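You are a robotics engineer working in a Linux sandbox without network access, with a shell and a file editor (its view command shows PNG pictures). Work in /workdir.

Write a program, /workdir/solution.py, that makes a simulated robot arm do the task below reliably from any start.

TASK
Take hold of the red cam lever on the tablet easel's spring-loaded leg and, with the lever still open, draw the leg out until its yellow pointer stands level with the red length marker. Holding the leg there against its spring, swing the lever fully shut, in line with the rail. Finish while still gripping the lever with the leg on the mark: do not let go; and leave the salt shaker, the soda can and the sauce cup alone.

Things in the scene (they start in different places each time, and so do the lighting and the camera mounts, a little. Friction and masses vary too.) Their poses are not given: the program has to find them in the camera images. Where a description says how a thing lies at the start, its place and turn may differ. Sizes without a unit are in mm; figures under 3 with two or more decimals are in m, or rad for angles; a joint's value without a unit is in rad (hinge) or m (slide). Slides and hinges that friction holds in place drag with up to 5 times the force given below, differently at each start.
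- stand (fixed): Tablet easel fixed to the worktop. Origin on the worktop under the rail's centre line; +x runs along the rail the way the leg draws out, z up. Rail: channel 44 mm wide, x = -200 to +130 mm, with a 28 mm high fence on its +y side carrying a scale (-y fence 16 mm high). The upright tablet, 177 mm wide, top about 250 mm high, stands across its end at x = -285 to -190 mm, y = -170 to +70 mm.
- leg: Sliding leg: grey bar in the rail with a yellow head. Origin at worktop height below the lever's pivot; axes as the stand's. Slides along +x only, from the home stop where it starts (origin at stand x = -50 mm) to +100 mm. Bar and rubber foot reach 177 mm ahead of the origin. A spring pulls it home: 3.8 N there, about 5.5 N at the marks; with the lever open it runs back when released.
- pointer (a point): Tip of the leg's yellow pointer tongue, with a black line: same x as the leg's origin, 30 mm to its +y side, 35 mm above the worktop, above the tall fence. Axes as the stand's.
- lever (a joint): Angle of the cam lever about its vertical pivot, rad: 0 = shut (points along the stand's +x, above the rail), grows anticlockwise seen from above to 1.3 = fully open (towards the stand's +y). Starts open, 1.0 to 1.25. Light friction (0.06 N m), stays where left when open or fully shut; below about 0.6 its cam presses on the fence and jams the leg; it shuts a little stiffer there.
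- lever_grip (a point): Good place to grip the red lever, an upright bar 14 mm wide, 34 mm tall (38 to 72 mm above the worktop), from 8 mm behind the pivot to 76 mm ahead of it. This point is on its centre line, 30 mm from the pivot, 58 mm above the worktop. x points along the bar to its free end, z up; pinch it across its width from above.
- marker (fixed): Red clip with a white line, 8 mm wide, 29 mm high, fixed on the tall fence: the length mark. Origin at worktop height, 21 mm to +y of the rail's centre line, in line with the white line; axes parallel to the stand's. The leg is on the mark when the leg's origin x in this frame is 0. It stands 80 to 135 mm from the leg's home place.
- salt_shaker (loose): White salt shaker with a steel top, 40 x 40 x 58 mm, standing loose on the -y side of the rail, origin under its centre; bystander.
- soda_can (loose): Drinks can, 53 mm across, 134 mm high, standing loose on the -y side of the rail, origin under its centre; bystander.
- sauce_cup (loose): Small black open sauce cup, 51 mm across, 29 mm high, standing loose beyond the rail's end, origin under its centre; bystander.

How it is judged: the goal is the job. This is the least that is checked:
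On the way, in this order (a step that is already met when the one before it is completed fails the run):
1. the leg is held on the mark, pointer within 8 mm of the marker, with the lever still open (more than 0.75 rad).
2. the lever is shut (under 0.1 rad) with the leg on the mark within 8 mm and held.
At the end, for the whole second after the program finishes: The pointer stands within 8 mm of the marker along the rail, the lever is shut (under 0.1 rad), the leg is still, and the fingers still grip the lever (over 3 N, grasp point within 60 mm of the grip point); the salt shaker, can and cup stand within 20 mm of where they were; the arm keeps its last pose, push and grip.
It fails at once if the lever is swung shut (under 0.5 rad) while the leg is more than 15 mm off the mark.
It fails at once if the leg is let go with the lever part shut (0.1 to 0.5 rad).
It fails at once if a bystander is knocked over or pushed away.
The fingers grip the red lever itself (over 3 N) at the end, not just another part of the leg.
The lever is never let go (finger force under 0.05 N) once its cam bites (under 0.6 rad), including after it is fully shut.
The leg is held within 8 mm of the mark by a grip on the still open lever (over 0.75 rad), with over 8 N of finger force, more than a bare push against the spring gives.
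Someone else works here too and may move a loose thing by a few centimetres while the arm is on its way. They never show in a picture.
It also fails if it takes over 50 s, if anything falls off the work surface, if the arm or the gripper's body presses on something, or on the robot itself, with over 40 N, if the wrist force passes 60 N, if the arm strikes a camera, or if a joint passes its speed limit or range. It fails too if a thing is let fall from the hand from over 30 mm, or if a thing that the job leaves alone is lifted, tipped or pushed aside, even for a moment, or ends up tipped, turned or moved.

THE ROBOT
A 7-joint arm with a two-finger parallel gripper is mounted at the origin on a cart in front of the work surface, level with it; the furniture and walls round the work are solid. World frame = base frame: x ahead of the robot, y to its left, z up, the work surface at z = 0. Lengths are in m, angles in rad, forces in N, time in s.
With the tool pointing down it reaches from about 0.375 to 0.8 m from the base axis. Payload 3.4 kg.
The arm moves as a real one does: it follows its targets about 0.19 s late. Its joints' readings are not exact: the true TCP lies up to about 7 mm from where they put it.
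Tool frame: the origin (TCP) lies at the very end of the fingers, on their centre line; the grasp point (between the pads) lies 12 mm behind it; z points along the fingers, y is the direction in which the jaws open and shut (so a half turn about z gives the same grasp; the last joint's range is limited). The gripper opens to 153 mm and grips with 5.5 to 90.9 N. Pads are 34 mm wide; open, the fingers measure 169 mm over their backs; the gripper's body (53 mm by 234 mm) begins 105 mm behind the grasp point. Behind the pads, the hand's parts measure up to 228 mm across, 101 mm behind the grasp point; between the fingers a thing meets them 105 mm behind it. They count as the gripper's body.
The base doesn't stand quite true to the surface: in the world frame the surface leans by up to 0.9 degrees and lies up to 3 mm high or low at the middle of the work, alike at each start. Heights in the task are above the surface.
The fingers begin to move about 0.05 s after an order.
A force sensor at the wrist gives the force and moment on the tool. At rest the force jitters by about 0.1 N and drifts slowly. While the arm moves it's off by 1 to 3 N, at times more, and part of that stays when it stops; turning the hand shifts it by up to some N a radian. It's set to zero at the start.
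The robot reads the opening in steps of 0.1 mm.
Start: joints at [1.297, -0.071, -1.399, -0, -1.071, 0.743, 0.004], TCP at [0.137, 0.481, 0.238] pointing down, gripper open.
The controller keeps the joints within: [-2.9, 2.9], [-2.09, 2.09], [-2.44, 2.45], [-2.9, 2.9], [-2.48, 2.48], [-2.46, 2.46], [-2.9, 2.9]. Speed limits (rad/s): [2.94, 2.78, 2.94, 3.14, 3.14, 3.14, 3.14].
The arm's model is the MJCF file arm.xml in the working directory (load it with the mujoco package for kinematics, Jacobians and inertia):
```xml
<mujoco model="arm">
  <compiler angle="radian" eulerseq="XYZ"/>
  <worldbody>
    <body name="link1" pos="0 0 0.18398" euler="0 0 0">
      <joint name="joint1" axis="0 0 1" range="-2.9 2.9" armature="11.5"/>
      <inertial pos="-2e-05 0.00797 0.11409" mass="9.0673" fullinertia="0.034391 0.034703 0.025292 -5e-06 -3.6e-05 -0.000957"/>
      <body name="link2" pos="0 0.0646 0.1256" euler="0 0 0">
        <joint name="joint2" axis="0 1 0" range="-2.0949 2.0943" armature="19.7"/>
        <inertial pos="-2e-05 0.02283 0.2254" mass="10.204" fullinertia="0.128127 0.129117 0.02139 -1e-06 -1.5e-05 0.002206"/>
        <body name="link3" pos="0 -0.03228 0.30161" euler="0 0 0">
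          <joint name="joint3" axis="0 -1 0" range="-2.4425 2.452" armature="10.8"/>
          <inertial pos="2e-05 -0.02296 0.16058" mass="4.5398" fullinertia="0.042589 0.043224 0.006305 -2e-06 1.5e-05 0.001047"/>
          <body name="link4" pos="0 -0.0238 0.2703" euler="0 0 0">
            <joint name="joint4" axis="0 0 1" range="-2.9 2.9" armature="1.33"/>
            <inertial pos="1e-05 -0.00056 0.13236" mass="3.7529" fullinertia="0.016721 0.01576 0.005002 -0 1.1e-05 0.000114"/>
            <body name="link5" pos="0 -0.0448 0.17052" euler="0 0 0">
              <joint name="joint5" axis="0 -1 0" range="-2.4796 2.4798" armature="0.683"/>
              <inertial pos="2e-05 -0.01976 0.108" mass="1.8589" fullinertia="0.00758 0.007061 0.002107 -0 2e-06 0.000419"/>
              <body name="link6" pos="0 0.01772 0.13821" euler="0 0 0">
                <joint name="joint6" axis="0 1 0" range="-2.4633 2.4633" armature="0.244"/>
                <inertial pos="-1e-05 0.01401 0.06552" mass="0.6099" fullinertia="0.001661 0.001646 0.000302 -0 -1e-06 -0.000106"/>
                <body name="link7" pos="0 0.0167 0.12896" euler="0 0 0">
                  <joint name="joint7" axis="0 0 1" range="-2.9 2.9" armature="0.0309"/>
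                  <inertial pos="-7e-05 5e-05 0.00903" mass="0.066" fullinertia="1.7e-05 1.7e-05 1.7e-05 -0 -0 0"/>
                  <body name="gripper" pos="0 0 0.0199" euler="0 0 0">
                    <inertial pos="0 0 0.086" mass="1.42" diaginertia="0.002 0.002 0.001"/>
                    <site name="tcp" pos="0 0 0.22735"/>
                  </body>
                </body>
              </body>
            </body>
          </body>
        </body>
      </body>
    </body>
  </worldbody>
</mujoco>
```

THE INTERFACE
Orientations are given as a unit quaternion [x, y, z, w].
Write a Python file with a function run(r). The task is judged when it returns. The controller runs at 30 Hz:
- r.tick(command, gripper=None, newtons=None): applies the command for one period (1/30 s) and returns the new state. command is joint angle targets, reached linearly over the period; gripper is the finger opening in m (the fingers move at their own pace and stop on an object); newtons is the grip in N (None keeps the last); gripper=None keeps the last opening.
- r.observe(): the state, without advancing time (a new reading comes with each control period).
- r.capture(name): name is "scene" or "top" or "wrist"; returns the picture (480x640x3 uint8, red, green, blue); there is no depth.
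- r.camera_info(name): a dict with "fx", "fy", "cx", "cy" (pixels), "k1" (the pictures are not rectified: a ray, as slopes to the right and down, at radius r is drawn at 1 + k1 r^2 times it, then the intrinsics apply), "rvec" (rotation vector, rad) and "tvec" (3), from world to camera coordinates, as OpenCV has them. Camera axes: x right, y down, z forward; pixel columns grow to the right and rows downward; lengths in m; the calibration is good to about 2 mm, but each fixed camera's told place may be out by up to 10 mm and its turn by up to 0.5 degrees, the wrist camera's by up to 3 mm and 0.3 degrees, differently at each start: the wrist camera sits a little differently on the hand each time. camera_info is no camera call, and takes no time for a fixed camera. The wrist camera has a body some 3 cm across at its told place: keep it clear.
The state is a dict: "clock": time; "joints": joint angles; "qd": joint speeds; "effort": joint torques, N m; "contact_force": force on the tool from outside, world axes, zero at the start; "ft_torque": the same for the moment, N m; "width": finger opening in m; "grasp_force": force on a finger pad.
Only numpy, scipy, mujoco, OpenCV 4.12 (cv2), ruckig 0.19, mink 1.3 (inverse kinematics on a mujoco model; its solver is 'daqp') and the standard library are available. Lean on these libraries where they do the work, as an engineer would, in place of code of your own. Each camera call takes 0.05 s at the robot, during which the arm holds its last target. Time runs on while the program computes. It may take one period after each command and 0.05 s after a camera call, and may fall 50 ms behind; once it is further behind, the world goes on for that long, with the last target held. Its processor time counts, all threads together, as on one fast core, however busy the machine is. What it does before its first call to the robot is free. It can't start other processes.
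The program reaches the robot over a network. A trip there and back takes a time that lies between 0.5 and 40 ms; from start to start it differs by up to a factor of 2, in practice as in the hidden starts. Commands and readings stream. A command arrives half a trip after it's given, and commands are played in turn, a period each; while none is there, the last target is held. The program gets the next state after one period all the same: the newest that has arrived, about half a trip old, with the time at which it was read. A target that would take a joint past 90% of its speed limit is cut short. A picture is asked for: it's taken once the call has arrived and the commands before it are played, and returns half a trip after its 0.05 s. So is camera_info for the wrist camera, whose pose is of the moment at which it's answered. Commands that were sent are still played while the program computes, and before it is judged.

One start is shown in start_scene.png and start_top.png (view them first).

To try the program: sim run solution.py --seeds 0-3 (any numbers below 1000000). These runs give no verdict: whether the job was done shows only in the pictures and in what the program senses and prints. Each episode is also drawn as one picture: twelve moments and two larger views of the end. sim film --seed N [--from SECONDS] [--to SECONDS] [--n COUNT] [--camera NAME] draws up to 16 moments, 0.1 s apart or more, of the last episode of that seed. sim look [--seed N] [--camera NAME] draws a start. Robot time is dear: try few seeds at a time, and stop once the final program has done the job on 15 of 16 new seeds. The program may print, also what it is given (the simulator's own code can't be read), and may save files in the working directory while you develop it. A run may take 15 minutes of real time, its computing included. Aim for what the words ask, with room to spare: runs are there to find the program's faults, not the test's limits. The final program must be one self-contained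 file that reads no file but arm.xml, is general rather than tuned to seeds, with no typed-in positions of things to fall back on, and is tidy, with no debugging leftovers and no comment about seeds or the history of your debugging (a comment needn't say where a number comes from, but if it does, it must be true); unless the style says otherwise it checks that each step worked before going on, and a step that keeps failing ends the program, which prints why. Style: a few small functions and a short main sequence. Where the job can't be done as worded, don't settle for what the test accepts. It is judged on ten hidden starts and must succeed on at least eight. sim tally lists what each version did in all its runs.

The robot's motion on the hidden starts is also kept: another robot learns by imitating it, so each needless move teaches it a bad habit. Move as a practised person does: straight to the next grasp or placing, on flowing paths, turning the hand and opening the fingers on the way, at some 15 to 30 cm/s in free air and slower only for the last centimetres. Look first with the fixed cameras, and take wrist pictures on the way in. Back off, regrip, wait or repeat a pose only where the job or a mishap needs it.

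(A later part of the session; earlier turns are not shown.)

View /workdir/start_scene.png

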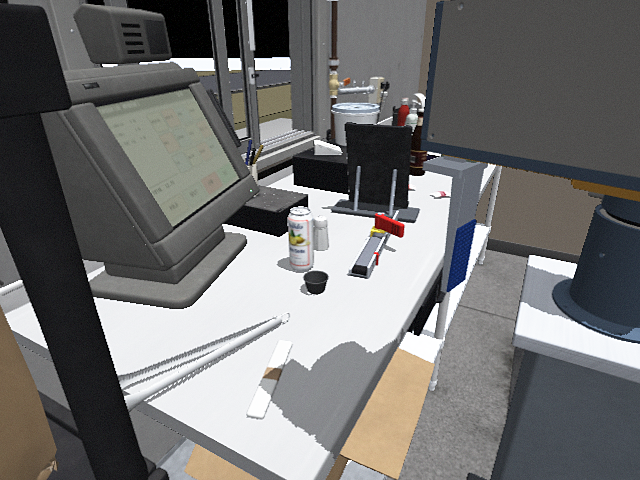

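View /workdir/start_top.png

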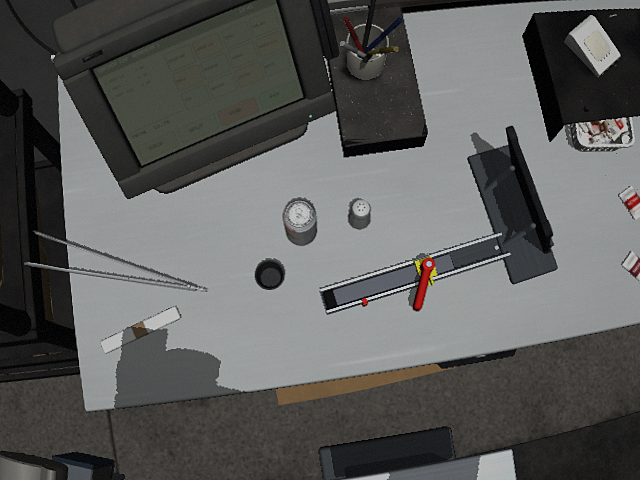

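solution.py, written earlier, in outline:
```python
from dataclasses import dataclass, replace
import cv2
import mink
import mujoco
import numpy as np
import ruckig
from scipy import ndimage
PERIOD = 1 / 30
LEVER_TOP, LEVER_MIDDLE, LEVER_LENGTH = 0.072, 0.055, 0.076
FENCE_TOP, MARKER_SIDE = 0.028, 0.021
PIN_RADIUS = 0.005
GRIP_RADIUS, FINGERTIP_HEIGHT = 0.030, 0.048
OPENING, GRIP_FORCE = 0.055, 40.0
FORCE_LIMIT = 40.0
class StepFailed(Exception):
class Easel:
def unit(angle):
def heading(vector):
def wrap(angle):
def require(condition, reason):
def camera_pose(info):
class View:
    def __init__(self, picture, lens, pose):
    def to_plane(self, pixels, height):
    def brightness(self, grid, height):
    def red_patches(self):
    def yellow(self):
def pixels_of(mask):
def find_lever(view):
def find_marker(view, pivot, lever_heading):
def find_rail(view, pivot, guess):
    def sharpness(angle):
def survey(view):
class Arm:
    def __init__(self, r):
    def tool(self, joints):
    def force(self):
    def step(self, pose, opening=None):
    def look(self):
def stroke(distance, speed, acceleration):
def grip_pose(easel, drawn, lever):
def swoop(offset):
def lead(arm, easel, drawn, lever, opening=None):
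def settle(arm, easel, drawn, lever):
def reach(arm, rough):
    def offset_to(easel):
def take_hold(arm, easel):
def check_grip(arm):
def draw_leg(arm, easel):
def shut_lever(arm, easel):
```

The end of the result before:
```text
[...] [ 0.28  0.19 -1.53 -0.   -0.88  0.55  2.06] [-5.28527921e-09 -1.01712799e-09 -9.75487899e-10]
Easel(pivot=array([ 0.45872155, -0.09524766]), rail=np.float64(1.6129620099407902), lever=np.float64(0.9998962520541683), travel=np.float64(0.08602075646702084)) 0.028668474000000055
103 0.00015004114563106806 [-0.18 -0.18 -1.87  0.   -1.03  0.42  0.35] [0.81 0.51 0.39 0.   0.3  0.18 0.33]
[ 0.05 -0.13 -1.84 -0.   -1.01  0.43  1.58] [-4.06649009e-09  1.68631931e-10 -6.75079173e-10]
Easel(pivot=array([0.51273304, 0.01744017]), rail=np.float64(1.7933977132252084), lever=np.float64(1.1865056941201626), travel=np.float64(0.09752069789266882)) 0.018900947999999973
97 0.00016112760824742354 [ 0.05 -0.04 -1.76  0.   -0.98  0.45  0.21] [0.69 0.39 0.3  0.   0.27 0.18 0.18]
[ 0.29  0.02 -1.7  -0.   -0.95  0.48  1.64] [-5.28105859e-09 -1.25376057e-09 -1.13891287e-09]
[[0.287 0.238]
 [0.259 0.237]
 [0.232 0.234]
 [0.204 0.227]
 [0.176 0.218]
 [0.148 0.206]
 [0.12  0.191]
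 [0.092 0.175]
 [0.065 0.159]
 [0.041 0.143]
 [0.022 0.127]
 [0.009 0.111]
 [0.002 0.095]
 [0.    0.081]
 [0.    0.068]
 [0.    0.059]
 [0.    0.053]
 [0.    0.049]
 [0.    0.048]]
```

```bash
cd /workdir; cat > an.py <<'E'
import pickle,sys,time
from solution import *
np.set_printoptions(precision=3,suppress=True,linewidth=170)
rows=[];verbose='-v' in sys.argv
for f in [a for a in sys.argv[1:] if a!='-v']:
    T,P,I=pickle.load(open(f,'rb'));print(f)
    class R:
        def observe(s):return I['wrist'][1]
        def camera_info(s,n):return I[n][0]
    a=Arm(R())
    def pose(q):
        t=a.tool(q);return np.r_[t.translation()*1000,heading(t.rotation().as_matrix()[:,0])]
    if verbose:
      for i,(q,g,s) in enumerate(T):
        if i%(3 if i>85 else 8)==0:print(i,'%.2f'%s['clock'],pose(q).round(2),(pose(s['joints'])-pose(q)).round(2),s['contact_force'].round(1),s['ft_torque'].round(2),'%.1f %.0f'%(s['width']*1e3,s['grasp_force']))
    for n,p,s0,s1,k in P:
        if n=='scene':continue
        v=View(p,I[n][0],camera_pose(I[n][0]) if n=='top' else a.tool((s0['joints']+s1['joints'])/2)@a.camera_mount)
        print(' ',n,k,'%.3f %.3f'%(s0['clock'],s1['clock']),pose(s1['joints'])-pose(s0['joints']),end=' ')
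        try:
            pv,h=find_lever(v);print(pv*1000,'%.3f'%h,end=' ')
            if n=='top':e0=survey(v)
            print('rail %.3f'%find_rail(v,pv,e0.rail),end=' ');print('travel %.1f'%(survey(v).travel*1e3))
        except StepFailed as x:print(x)
    im=[p[1][...,::-1] for p in P[1:]][-6:];im+=[im[0]*0]*(6-len(im))
    rows+=[np.hstack(im[:3]),np.hstack(im[3:])]
cv2.imwrite('m.png',np.vstack(rows))
E
cat solution.py harness.txt > dev.py; sim run dev.py --seeds 0-1; python an.py -v $(ls -tr data/r_*)
```

View /workdir/m.png

```text
seed 0: ran (9.01 s)
  peaks (forces smoothed over 0.04 s; joint_speed as a share of its limit): {'wrist_N': 20.04, 'joint_speed': 0.34}
  printed:
    data/r_24804.pkl
seed 1: ran (8.77 s)
  peaks (forces smoothed over 0.04 s; joint_speed as a share of its limit): {'wrist_N': 21.0, 'joint_speed': 0.35}
  printed:
    data/r_67799.pkl
seed 0 drawn, picture: /workdir/pics/film_6_0.png
seed 1 drawn, picture: /workdir/pics/film_6_1.png
2 run
data/r_67799.pkl
0 0.12 [137.07 480.7  238.29  -1.85] [-0.02  0.01  0.02  0.  ] [ 0.1 -0.  -0.1] [-0.01 -0.   -0.  ] 152.9 0
8 0.38 [144.77 470.5  238.29  -1.88] [-7.03  9.54  0.21  0.03] [-0.4  0.4 -0.2] [ 0.05  0.02 -0.  ] 110.7 0
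16 0.65 [176.22 428.84 238.29  -2.01] [-24.1   32.    -0.06   0.1 ] [-0.5  1.  -0.6] [0.08 0.05 0.01] 57.8 0
24 0.92 [220.62 370.01 238.29  -2.2 ] [-32.28  43.39   0.18   0.14] [-0.9  0.5 -0.4] [ 0.01  0.01 -0.01] 55.0 0
32 1.18 [265.36 310.75 238.29  -2.39] [-32.86  44.52   0.28   0.14] [-1.2 -0.1 -0.4] [ 0.01  0.01 -0.01] 55.0 0
40 1.45 [310.09 251.49 238.22  -2.58] [-33.08  44.73   0.28   0.14] [ 0.4  0.7 -0.4] [ 0.01  0.   -0.  ] 55.0 0
48 1.72 [354.83 192.22 229.75  -2.76] [-33.1   45.06   7.65   0.14] [-1.1 -0.1  0. ] [ 0.01 -0.    0.  ] 55.0 0
56 1.98 [399.56 132.96 200.85  -2.95] [-33.27  45.2   23.69   0.14] [-1.2 -0.   0.8] [0.   0.02 0.  ] 55.0 0
64 2.32 [444.66  69.43 159.06  -3.14] [-27.07  37.43  24.46   0.11] [-0.5  0.1 -0.1] [-0.    0.03 -0.  ] 55.0 0
72 2.58 [476.85  22.74 116.63   3.01] [-22.71  32.87  33.35   0.09] [-0.5  0.5  0. ] [-0.03 -0.02 -0.  ] 55.0 0
80 2.85 [484.7   11.54  76.29   2.98] [-6.05  7.34 31.11  0.02] [-0.4 -0.7  0.1] [-0.07 -0.04  0.  ] 55.0 0
87 3.08 [484.73  11.4   54.4    2.98] [-1.72  1.43 19.16  0.  ] [-1.4  0.1 -0.8] [0.   0.01 0.  ] 55.0 0
90 3.18 [484.73  11.39  49.97   2.98] [-1.29  1.09 13.42  0.  ] [-1.3  0.2 -0.4] [0.02 0.02 0.01] 55.0 0
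93 3.28 [484.73  11.38  48.25   2.98] [-0.79  0.78  8.04  0.  ] [-1.   0.5 -0.5] [ 0.02  0.01 -0.  ] 55.0 0
96 3.38 [484.73  11.37  48.     2.98] [-0.3   0.51  4.01  0.  ] [-1.3  0.1 -0.3] [0.01 0.03 0.01] 55.0 0
99 3.48 [484.73  11.37  48.     2.98] [0.09 0.23 1.98 0.  ] [-1.   0.4 -0.1] [ 0.02  0.03 -0.01] 52.4 0
102 3.58 [484.73  11.37  48.     2.98] [0.41 0.07 1.28 0.  ] [-1.1  0.5 -0.3] [0.01 0.02 0.  ] 34.5 0
105 3.68 [484.73  11.37  48.     2.98] [0.65 0.56 0.98 0.  ] [-0.9 20.4  3.4] [ 4.55 -0.14  0.65] 14.1 40
108 3.86 [484.66  11.69  48.     2.98] [0.84 0.92 0.93 0.  ] [-2.   5.5  5.9] [1.21 0.13 0.16] 13.9 40
111 3.96 [484.16  13.92  48.     2.98] [ 1.32 -1.27  0.93  0.  ] [-2.2  5.8  6.9] [1.29 0.16 0.2 ] 13.9 40
114 4.06 [482.87  19.67  48.     2.98] [ 2.63 -6.94  0.88 -0.  ] [-2.   2.1 10.7] [0.43 0.08 0.21] 13.9 40
117 4.16 [480.72  29.27  48.     2.98] [  4.65 -15.73   0.9   -0.  ] [-1.9 -5.4  9.6] [-1.12  0.11 -0.01] 13.9 40
120 4.26 [477.83  42.14  48.     2.98] [  6.31 -23.34   0.89  -0.  ] [-2.5 -6.3 12.3] [-1.18  0.22 -0.02] 13.9 40
123 4.36 [474.59  56.52  48.     2.98] [  7.39 -28.41   0.97  -0.  ] [-2.7 -6.2 13.6] [-1.31  0.32 -0.04] 13.9 40
126 4.46 [471.32  71.03  48.     2.98] [  7.74 -30.69   1.01  -0.  ] [-3.9 -6.5 14.8] [-1.42  0.45 -0.1 ] 13.9 40
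129 4.56 [468.23  84.61  48.     2.98] [  7.63 -30.58   1.11  -0.  ] [-4.1 -6.6 16.5] [-1.51  0.54 -0.16] 13.9 40
132 4.66 [465.76  95.43  48.     2.98] [  6.82 -27.47   1.21  -0.  ] [-4.8 -7.  17.2] [-1.6   0.66 -0.29] 13.9 40
135 4.76 [464.12 102.45  48.     2.98] [  5.47 -21.62   1.3   -0.  ] [-5.4 -7.  18.5] [-1.63  0.73 -0.41] 13.9 40
138 4.86 [463.31 105.72  48.     2.98] [  3.84 -14.53   1.35  -0.  ] [-5.6 -6.4 19.1] [-1.66  0.76 -0.41] 13.9 40
141 4.96 [463.07 106.44  48.     2.98] [ 2.42 -8.19  1.41 -0.  ] [-6.1 -6.9 19.2] [-1.64  0.76 -0.42] 13.9 40
144 5.06 [462.99 106.44  48.     2.98] [ 1.61 -4.44  1.42 -0.  ] [-6.  -6.3 19.5] [-1.64  0.74 -0.39] 13.9 40
147 5.16 [462.92 106.42  48.     2.98] [ 1.37 -2.91  1.47 -0.  ] [-5.4 -6.5 19.7] [-1.64  0.7  -0.29] 13.9 40
150 5.26 [462.86 106.41  48.     2.98] [ 1.25 -2.4   1.45 -0.  ] [-5.2 -6.2 19.4] [-1.64  0.66 -0.2 ] 13.9 40
153 5.42 [462.81 106.45  48.     2.98] [ 1.25 -2.26  1.43 -0.  ] [-4.9 -6.4 19.1] [-1.63  0.63 -0.12] 13.9 40
156 5.53 [462.82 106.86  48.     2.96] [ 1.22 -2.63  1.44  0.01] [-4.7 -6.4 19.1] [-1.61  0.6  -0.07] 13.9 40
159 5.62 [462.99 107.93  48.     2.92] [ 1.05 -3.52  1.42  0.04] [-4.7 -5.7 18.6] [-1.46  0.53 -0.04] 13.9 40
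162 5.72 [463.4  109.7   48.     2.86] [ 0.75 -4.71  1.43  0.08] [-3.2 -5.1 17. ] [-1.31  0.24 -0.02] 13.9 40
165 5.83 [464.2  112.13  48.     2.78] [ 0.18 -6.02  1.42  0.13] [-2.7 -5.1 16.8] [-1.36  0.18 -0.01] 13.9 40
168 5.92 [465.43 114.95  48.     2.68] [-0.54 -7.12  1.4   0.17] [-3.8 -4.8 17.2] [-1.5   0.42 -0.01] 13.9 40
171 6.03 [467.02 117.78  48.     2.57] [-1.3  -7.62  1.42  0.2 ] [-2.5 -5.6 17.1] [-1.7   0.33 -0.01] 13.9 40
174 6.12 [468.94 120.42  48.     2.46] [-2.03 -7.65  1.42  0.21] [-2.9 -5.2 17.4] [-1.89  0.44 -0.01] 13.9 40
177 6.22 [471.13 122.83  48.     2.35] [-2.67 -7.43  1.4   0.22] [-2.9 -4.9 17.8] [-2.    0.47 -0.01] 13.9 40
180 6.33 [473.58 124.99  48.     2.24] [-3.23 -7.    1.39  0.22] [-2.5 -5.3 16. ] [-2.01  0.39  0.04] 13.9 40
183 6.42 [476.25 126.87  48.     2.13] [-3.53 -6.67  1.38  0.22] [-0.3 -6.5 16.2] [-2.49  0.31  0.11] 13.9 40
186 6.53 [479.03 128.42  48.     2.02] [-3.53 -6.68  1.37  0.22] [ 0.9 -9.3 15.4] [-2.97  0.13  0.19] 13.9 40
189 6.62 [481.58 129.52  48.     1.93] [-3.2  -6.38  1.33  0.2 ] [  2.1 -11.7  14.3] [-3.48 -0.05  0.25] 14.0 40
192 6.72 [483.55 130.18  48.     1.86] [-2.35 -5.83  1.3   0.17] [  2.  -11.4  14. ] [-3.41 -0.07  0.28] 14.0 40
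195 6.83 [484.85 130.54  48.     1.82] [-1.17 -5.25  1.25  0.13] [  2.1 -11.6  13.2] [-3.65 -0.16  0.31] 14.0 40
198 6.92 [485.46 130.69  48.     1.8 ] [ 0.15 -4.69  1.23  0.08] [  2.5 -11.7  13. ] [-3.67 -0.21  0.29] 14.0 40
201 7.03 [485.6  130.72  48.     1.79] [ 1.34 -4.32  1.24  0.04] [  2.2 -10.5  13.1] [-3.25 -0.11  0.28] 14.0 40
204 7.12 [485.6  130.72  48.     1.79] [ 2.08 -4.13  1.26  0.02] [  2.1 -10.2  14.6] [-3.3  -0.12  0.3 ] 14.0 40
207 7.22 [485.6  130.72  48.     1.79] [ 2.46 -3.99  1.23  0.01] [ 1.6 -9.  17.1] [-2.86  0.04  0.3 ] 14.0 40
210 7.33 [485.6  130.72  48.     1.79] [ 2.4  -3.88  1.25  0.  ] [ 2.2 -7.5  8.2] [-2.44 -0.24  0.61] 14.1 40
  top 0 0.008 0.083 [-0.024 -0.026 -0.047  0.   ] [512.733  17.44 ] 2.980 rail 1.793 travel 97.5
  wrist 62 2.150 2.217 [ 10.993 -14.846  -9.309  -0.047] [514.322   6.484] 2.978 rail 1.793 travel 96.3
  wrist 106 3.683 3.758 [ 0.109  0.72  -0.038 -0.001] [515.292  10.062] 2.986 rail 1.805 travel 96.7
  wrist 151 5.258 5.325 [-0.025  0.112 -0.001 -0.   ] [493.854 101.474] 2.978 rail 1.805 the marker is not to be seen
  wrist 211 7.325 7.400 [ 0.063  0.117  0.051 -0.001] [496.763  98.351] 1.795 rail 1.802 the marker is not to be seen
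data/r_24804.pkl
0 0.11 [137.08 480.74 238.32  -1.85] [-0.04 -0.02 -0.02  0.  ] [-0.   0.1  0. ] [ 0.01  0.   -0.  ] 152.9 0
8 0.38 [144.13 469.98 238.32  -1.89] [-6.39 10.04  0.22  0.04] [-0.6  0.7  0.4] [ 0.05  0.03 -0.01] 110.7 0
16 0.64 [172.86 426.1  238.32  -2.06] [-22.08  33.65  -0.11   0.13] [-0.7  1.5  0.1] [0.07 0.06 0.01] 57.8 0
24 0.91 [213.34 364.29 238.32  -2.3 ] [-29.39  45.54   0.2    0.18] [-0.1 -0.3 -0.7] [0.02 0.01 0.01] 55.0 0
32 1.18 [254.11 302.04 238.32  -2.55] [-29.9   46.65   0.28   0.18] [ 0.7 -0.6 -0.1] [-0.   -0.02  0.  ] 55.0 0
40 1.44 [294.88 239.79 238.32  -2.79] [-30.06  46.94   0.23   0.18] [ 1.  -1.2 -0.2] [-0.01 -0.03  0.01] 55.0 0
48 1.71 [335.65 177.54 238.08  -3.04] [-30.26  47.15   0.39   0.18] [ 1.5 -0.5 -0.3] [-0.02 -0.03  0.01] 55.0 0
56 1.98 [376.42 115.28 227.31   3.  ] [-31.12  47.05   9.14  -6.1 ] [ 1.1 -1.6  0.2] [-0.03 -0.03  0.02] 55.0 0
64 2.24 [417.19  53.03 195.93   2.76] [-30.46  47.56  25.46   0.18] [ 1.4 -1.9  0.7] [-0.05 -0.03  0.01] 55.0 0
72 2.58 [452.26  -7.74 153.77   2.52] [-21.19  36.23  26.16   0.15] [ 0.5 -2.1  0.1] [-0.06 -0.02  0.01] 55.0 0
80 2.84 [474.73 -47.16 111.34   2.36] [-16.31  27.76  33.42   0.11] [ 1.  -2.8  0. ] [-0.11 -0.04  0.02] 55.0 0
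87 3.08 [479.16 -54.82  76.29   2.33] [-4.91  7.01 31.12  0.03] [ 1.3 -2.4  0.3] [-0.14 -0.06  0.01] 55.0 0
90 3.17 [479.1  -54.83  64.93   2.33] [-2.21  2.81 26.77  0.01] [ 0.9 -2.8 -0.6] [-0.11 -0.04  0.02] 55.0 0
93 3.27 [479.07 -54.82  56.54   2.33] [-1.52  1.51 21.08  0.01] [ 0.9 -2.4 -0.1] [-0.08 -0.01  0.02] 55.0 0
96 3.38 [479.05 -54.82  51.12   2.33] [-1.26  1.13 15.31  0.  ] [ 0.5 -2.7 -0.7] [-0.05 -0.02  0.02] 55.0 0
99 3.48 [479.04 -54.82  48.58   2.33] [-0.8   0.84  9.73  0.  ] [ 0.7 -2.1 -0.5] [-0.06 -0.    0.02] 55.0 0
102 3.58 [479.04 -54.82  48.01   2.33] [-0.34  0.54  5.16  0.  ] [ 0.7 -2.4 -0.5] [-0.06 -0.01  0.02] 55.0 0
105 3.67 [479.03 -54.82  48.     2.33] [-0.02  0.2   2.43  0.  ] [ 0.6 -2.3 -0.4] [-0.06 -0.01  0.02] 55.0 0
108 3.77 [479.03 -54.82  48.     2.33] [0.37 0.   1.45 0.  ] [ 0.8 -2.4 -0.2] [-0.07 -0.    0.02] 41.3 0
111 3.88 [479.03 -54.82  48.     2.33] [ 0.56 -0.05  1.05  0.  ] [ 0.8 -2.4 -0.1] [-0.06 -0.01  0.02] 20.1 0
114 4.04 [479.06 -54.73  48.     2.33] [2.44 1.5  0.98 0.  ] [4.9 6.3 2.8] [ 1.74 -0.74  0.34] 13.9 40
117 4.14 [479.39 -53.4   48.     2.33] [2.14 0.16 1.02 0.  ] [4.8 6.1 2.6] [ 1.74 -0.74  0.35] 13.9 40
120 4.24 [480.48 -49.06  48.     2.33] [ 1.06 -4.02  0.98 -0.  ] [4.1 1.1 3.6] [ 0.51 -0.56  0.41] 13.9 40
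123 4.34 [482.52 -40.99  48.     2.33] [ -0.87 -11.77   0.94  -0.  ] [ 1.9 -7.5  5.6] [-1.5  -0.07  0.22] 13.9 40
126 4.44 [485.45 -29.36  48.     2.33] [ -3.03 -20.32   0.91  -0.  ] [ 1.6 -8.5  6.8] [-1.56  0.01  0.22] 13.9 40
129 4.54 [488.93 -15.55  48.     2.33] [ -4.59 -26.21   0.91  -0.  ] [ 1.3 -7.8  7.2] [-1.57  0.11  0.19] 13.9 40
132 4.64 [492.53  -1.24  48.     2.33] [ -5.49 -29.48   0.99  -0.  ] [ 0.9 -8.4  8.1] [-1.66  0.23  0.17] 13.9 40
135 4.74 [496.13  13.07  48.     2.33] [ -5.91 -30.7    1.06  -0.  ] [ 0.3 -8.8  9.2] [-1.7   0.29  0.14] 13.9 40
138 4.84 [499.73  27.38  48.     2.33] [ -6.13 -31.1    1.07  -0.  ] [-0.5 -8.5 10.2] [-1.76  0.41  0.07] 13.9 40
141 4.94 [503.2   41.19  48.     2.33] [ -6.19 -30.72   1.12  -0.  ] [-0.6 -8.2 11.2] [-1.8   0.51  0.06] 13.9 40
144 5.04 [506.13  52.82  48.     2.33] [ -5.61 -28.21   1.18  -0.  ] [-1.1 -8.7 11.6] [-1.87  0.55  0.04] 13.9 40
147 5.14 [508.16  60.9   48.     2.33] [ -4.43 -23.06   1.2   -0.  ] [-2.2 -8.6 11.2] [-1.88  0.6  -0.05] 13.9 40
150 5.24 [509.25  65.23  48.     2.33] [ -2.79 -16.23   1.25  -0.  ] [-1.2 -8.3 12.9] [-1.85  0.63 -0.1 ] 13.9 40
153 5.34 [509.59  66.56  48.     2.33] [-1.19 -9.57  1.26 -0.  ] [-1.6 -7.7 13.4] [-1.83  0.66 -0.14] 13.9 40
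156 5.44 [509.61  66.66  48.     2.33] [-0.09 -5.    1.29 -0.  ] [-1.6 -8.1 13.8] [-1.85  0.63 -0.13] 13.9 40
159 5.54 [509.61  66.66  48.     2.33] [ 0.41 -2.92  1.27 -0.  ] [-1.4 -8.1 13.6] [-1.87  0.61 -0.08] 13.9 40
162 5.64 [509.61  66.66  48.     2.33] [ 0.61 -2.23  1.3  -0.  ] [-1.6 -8.1 13.5] [-1.87  0.6  -0.  ] 13.9 40
165 5.81 [509.62  66.67  48.     2.33] [ 0.63 -1.94  1.29 -0.  ] [-1.4 -8.1 13.3] [-1.87  0.6   0.06] 13.9 40
168 5.91 [509.81  66.85  48.     2.32] [ 0.47 -2.09  1.3   0.01] [-1.5 -8.2 13.4] [-1.87  0.59  0.13] 13.9 40
171 6.01 [510.45  67.42  48.     2.29] [-0.08 -2.61  1.31  0.03] [-1.4 -8.  13.3] [-1.85  0.57  0.14] 13.9 40
174 6.11 [511.67  68.43  48.     2.24] [-1.01 -3.34  1.28  0.07] [-1.4 -7.8 13.1] [-1.82  0.57  0.16] 13.9 40
177 6.21 [513.55  69.78  48.     2.16] [-2.21 -4.09  1.3   0.11] [-1.5 -8.7 13.3] [-1.93  0.57  0.15] 13.9 40
180 6.31 [516.07  71.29  48.     2.06] [-3.52 -4.7   1.31  0.16] [-2.1 -8.5 13.2] [-1.96  0.64  0.15] 13.9 40
183 6.41 [519.01  72.66  48.     1.95] [-4.74 -4.74  1.29  0.19] [-2.1 -8.4 13.4] [-2.01  0.75  0.16] 13.9 40
186 6.51 [522.1   73.71  48.     1.84] [-5.6  -4.44  1.28  0.21] [-3.3 -8.6 13.4] [-2.02  0.88  0.16] 13.9 40
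189 6.61 [525.28  74.41  48.     1.73] [-6.17 -3.9   1.27  0.22] [-2.9 -9.1 13.6] [-2.24  0.96  0.2 ] 13.9 40
192 6.71 [528.52  74.77  48.     1.63] [-6.46 -3.51  1.28  0.22] [ -2.1 -10.5  14.6] [-2.58  1.08  0.26] 14.0 40
195 6.81 [531.6   74.78  48.     1.52] [-6.64 -3.39  1.21  0.21] [ -2.8 -13.4  13.7] [-3.02  1.2   0.32] 14.0 40
198 6.91 [534.14  74.55  48.     1.44] [-6.21 -3.06  1.18  0.19] [ -3.7 -14.7  14.6] [-3.43  1.31  0.36] 14.0 40
201 7.01 [535.95  74.25  48.     1.38] [-5.27 -2.71  1.14  0.16] [ -3.6 -16.   14.8] [-3.65  1.39  0.39] 14.0 40
204 7.11 [537.02  74.02  48.     1.34] [-4.03 -2.63  1.12  0.12] [ -4.3 -14.9  14.7] [-3.56  1.57  0.38] 14.0 40
207 7.21 [537.43  73.92  48.     1.33] [-2.8  -2.75  1.08  0.07] [ -3.9 -15.   14.8] [-3.49  1.54  0.38] 14.0 40
210 7.31 [537.49  73.91  48.     1.32] [-1.83 -2.96  1.06  0.04] [ -4.3 -16.   15. ] [-3.61  1.61  0.42] 14.0 40
213 7.41 [537.49  73.91  48.     1.32] [-1.29 -3.03  1.1   0.02] [ -4.4 -16.2  14.7] [-3.68  1.57  0.43] 14.0 40
216 7.51 [537.49  73.91  48.     1.32] [-1.05 -3.    1.08  0.01] [ -4.3 -14.1  14.5] [-3.19  1.62  0.44] 14.0 40
  top 0 0.008 0.075 [ 0.016 -0.029 -0.025 -0.   ] [509.124 -77.299] 2.335 rail 1.321 travel 125.3
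  wrist 69 2.375 2.442 [  9.914 -15.59   -9.377  -0.061] [499.604 -76.717] 2.326 rail 1.324 travel 123.4
  wrist 113 3.908 3.975 [ 0.117  0.583 -0.117 -0.   ] [499.964 -73.202] 2.336 rail 1.339 the marker is not to be seen
  wrist 164 5.675 5.742 [-0.03   0.044 -0.027 -0.   ] [528.602  44.743] 2.330 rail 1.339 the marker is not to be seen
  wrist 219 7.575 7.642 [-0.011  0.027 -0.032 -0.001] [529.575  44.991] 1.338 rail 1.342 travel 131.0
```

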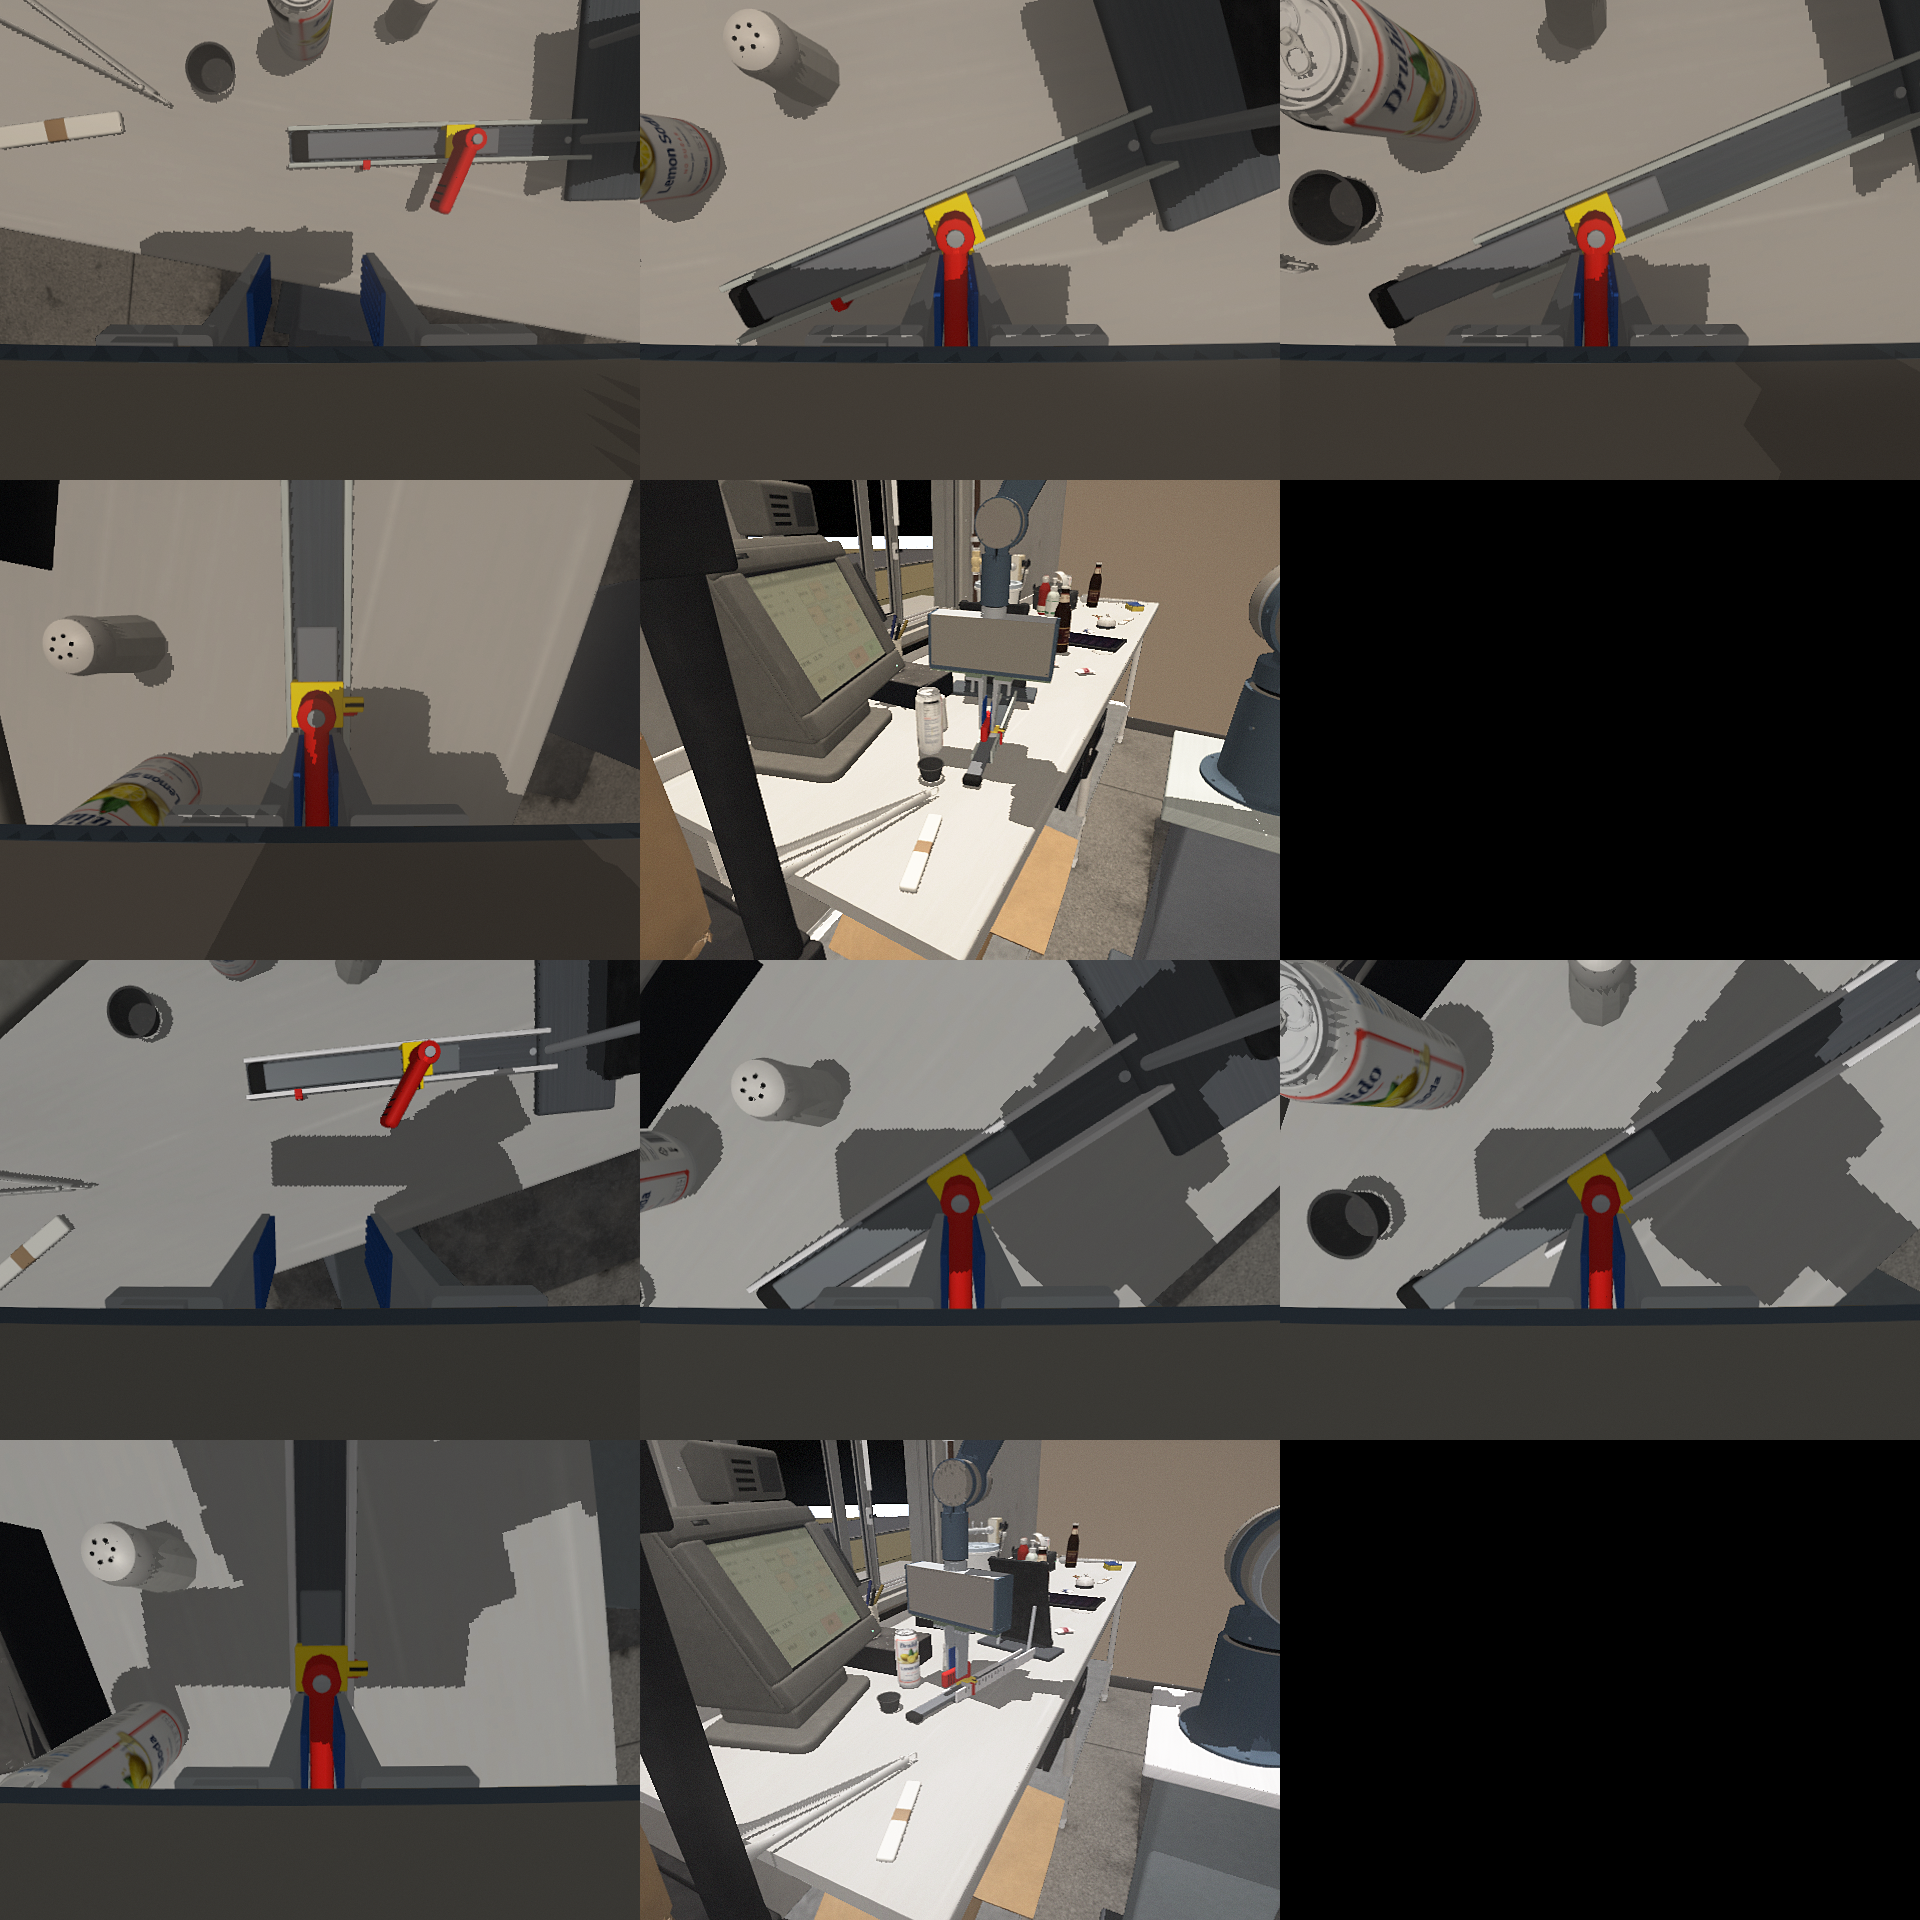

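```bash
cd /workdir; cat > an2.py <<'E'
import pickle,sys
from solution import *
np.set_printoptions(precision=2,suppress=True,linewidth=170)
out=[]
for f in sys.argv[1:]:
    T,P,I=pickle.load(open(f,'rb'));print(f)
    class R:
        def observe(s):return I['wrist'][1]
        def camera_info(s,n):return I[n][0]
    a=Arm(R());e=survey(View(P[0][1],I['top'][0],camera_pose(I['top'][0])))
    B=np.array([unit(e.rail),unit(e.rail+np.pi/2)])
    def pv(q):
        t=a.tool(q);M=t.rotation().as_matrix();p=t.translation()+M@[-.03,0,-.012];return np.r_[B@(p[:2]-e.pivot)*1e3,wrap(heading(M[:,0])-e.rail)]
    for i,(q,g,s) in list(enumerate(T))[-70::4]:print(i,pv(q),pv(s['joints']),B@s['contact_force'][:2],(s['joints']-q)*1e3)
    out.append(cv2.resize(P[-2][1][180:290,270:390,::-1],None,fx=7,fy=7,interpolation=cv2.INTER_CUBIC))
cv2.imwrite('m.png',np.hstack(out))
E
python an2.py $(ls -tr data/r_*)
```

View /workdir/m.png

```text
data/r_67799.pkl
141 [86.46  1.    1.18] [77.93  0.46  1.18] [-5.33  7.5 ] [-15.21   0.36   3.05  -2.65   0.51   3.42 -13.7 ]
145 [86.47  1.11  1.18] [82.5   0.53  1.18] [-4.95  7.  ] [-5.62  0.22  2.98 -2.67  0.39  3.28 -3.94]
149 [86.47  1.2   1.18] [83.7   0.54  1.18] [-5.    6.47] [-3.04  0.14  2.9  -2.69  0.47  3.1  -0.79]
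153 [86.47  1.28  1.18] [84.02  0.56  1.18] [-5.16  6.2 ] [-2.53 -0.04  2.73 -2.63  0.48  2.85 -1.9 ]
157 [86.47  1.35  1.16] [84.02  0.61  1.18] [-5.13  5.77] [ -3.72  -0.79   2.02  -2.66   0.18   2.5  -24.42]
161 [86.47  1.42  1.09] [83.98  0.62  1.16] [-4.43  4.93] [ -6.52  -3.12  -0.07  -2.65  -0.82   1.25 -75.15]
165 [86.47  1.44  0.98] [83.95  0.69  1.11] [-4.34  3.73] [  -9.65   -7.44   -4.03   -2.65   -2.56   -1.02 -138.57]
169 [86.47  1.46  0.85] [83.93  0.7   1.03] [-4.45  4.85] [ -11.72  -11.52   -7.79   -2.65   -4.72   -3.17 -192.94]
173 [86.47  1.49  0.7 ] [83.88  0.65  0.91] [-4.64  4.02] [ -11.81  -14.63  -10.59   -2.7    -6.09   -4.23 -218.81]
177 [86.47  1.51  0.55] [83.84  0.67  0.77] [-4.1   3.91] [ -10.59  -16.78  -12.73   -2.85   -7.07   -5.03 -226.67]
181 [86.47  1.52  0.41] [83.84  0.61  0.63] [-4.63  3.15] [  -8.87  -18.38  -14.35   -2.91   -7.73   -5.79 -228.03]
185 [86.47  1.52  0.26] [83.2   0.39  0.48] [-8.75  1.5 ] [  -7.25  -19.44  -15.6    -4.02   -7.97   -6.69 -226.33]
189 [86.47  1.52  0.14] [82.46  0.18  0.34] [-11.89   0.49] [  -5.63  -18.66  -15.09   -5.21   -7.39   -6.82 -207.95]
193 [86.47  1.52  0.05] [82.16  0.02  0.21] [-11.66   0.35] [  -4.19  -14.76  -11.65   -5.7    -5.73   -5.81 -161.93]
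197 [86.47  1.52  0.01] [82.05 -0.06  0.11] [-11.86   0.27] [  -3.49   -9.44   -6.72   -5.88   -3.45   -3.99 -101.72]
201 [86.47  1.52 -0.  ] [82.06 -0.1   0.04] [-10.74   0.16] [ -3.26  -4.55  -2.07  -5.95  -1.42  -2.26 -46.07]
205 [86.47  1.52 -0.  ] [82.01 -0.1   0.01] [-11.25  -0.35] [ -3.26  -2.08   0.27  -6.07  -0.25  -1.28 -16.23]
209 [86.47  1.52 -0.  ] [82.16 -0.08  0.  ] [-11.     0.31] [-3.01 -1.54  0.93 -6.05  0.14 -0.92 -6.06]
data/r_24804.pkl
149 [120.98   9.83   1.01] [102.11   8.5    1.  ] [-8.59 -0.75] [-33.65 -18.22 -15.13  -1.97  -7.93  -6.3  -32.57]
153 [123.43   9.84   1.01] [113.86   8.64   1.01] [-7.83 -0.31] [-16.4   -9.35  -6.52  -1.95  -4.42  -2.89 -15.71]
157 [123.52   9.84   1.01] [119.66   8.7    1.01] [-8.04 -0.43] [-6.01 -3.69 -1.02 -1.93 -2.02 -0.71 -5.33]
161 [123.52   9.84   1.01] [121.35   8.76   1.  ] [-8.1  -0.56] [-2.84 -2.08  0.56 -1.99 -1.12  0.16 -1.65]
165 [123.52   9.84   1.  ] [121.8    8.78   1.  ] [-8.16 -0.62] [-2.09 -1.68  0.92 -1.91 -0.85  0.44 -0.97]
169 [123.52   9.84   0.99] [121.81   8.79   1.  ] [-8.35 -0.71] [ -2.51  -2.65  -0.07  -1.96  -1.24   0.06 -15.89]
173 [123.52   9.84   0.94] [121.81   8.75   0.99] [-7.87 -0.52] [ -3.88  -5.95  -3.2   -1.94  -2.48  -1.25 -59.46]
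177 [123.52   9.84   0.84] [121.7    8.85   0.95] [-8.79 -0.67] [  -5.43  -10.69   -7.89   -1.95   -4.46   -3.01 -119.27]
181 [123.52   9.84   0.7 ] [121.61   8.94   0.87] [-8.6  -0.33] [  -6.13  -15.74  -12.89   -1.97   -6.55   -4.82 -176.77]
185 [123.52   9.84   0.56] [121.51   9.06   0.76] [-8.55  0.45] [  -5.44  -18.9   -16.06   -1.99   -8.06   -5.82 -208.71]
189 [123.52   9.84   0.41] [121.45   9.26   0.63] [-9.55  0.57] [  -3.86  -20.1   -17.43   -1.97   -8.87   -6.11 -219.12]
193 [123.52   9.84   0.27] [121.04   9.29   0.49] [-11.8    0.11] [  -2.22  -20.33  -17.86   -2.62   -9.14   -6.02 -220.37]
197 [123.52   9.84   0.14] [120.36   9.37   0.35] [-14.05  -0.59] [  -0.84  -18.72  -16.45   -3.73   -8.76   -5.02 -203.2 ]
201 [123.52   9.84   0.06] [120.3    9.54   0.22] [-16.36  -0.45] [   0.37  -14.45  -12.29   -4.43   -7.31   -3.03 -158.43]
205 [123.52   9.84   0.01] [120.33   9.71   0.11] [-15.56   0.33] [  0.17  -9.12  -7.02  -4.53  -5.35  -0.6  -99.66]
209 [123.52   9.84   0.  ] [120.33   9.77   0.05] [-14.9    0.04] [ -0.69  -4.55  -2.32  -4.53  -3.61   1.48 -45.25]
213 [123.52   9.84   0.  ] [120.34   9.86   0.02] [-16.79   0.24] [ -1.12  -2.32  -0.06  -4.59  -2.63   2.59 -16.08]
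217 [123.52   9.84   0.  ] [120.43   9.92   0.01] [-14.68   0.48] [-1.19 -1.69  0.54 -4.53 -2.26  2.83 -5.97]
```

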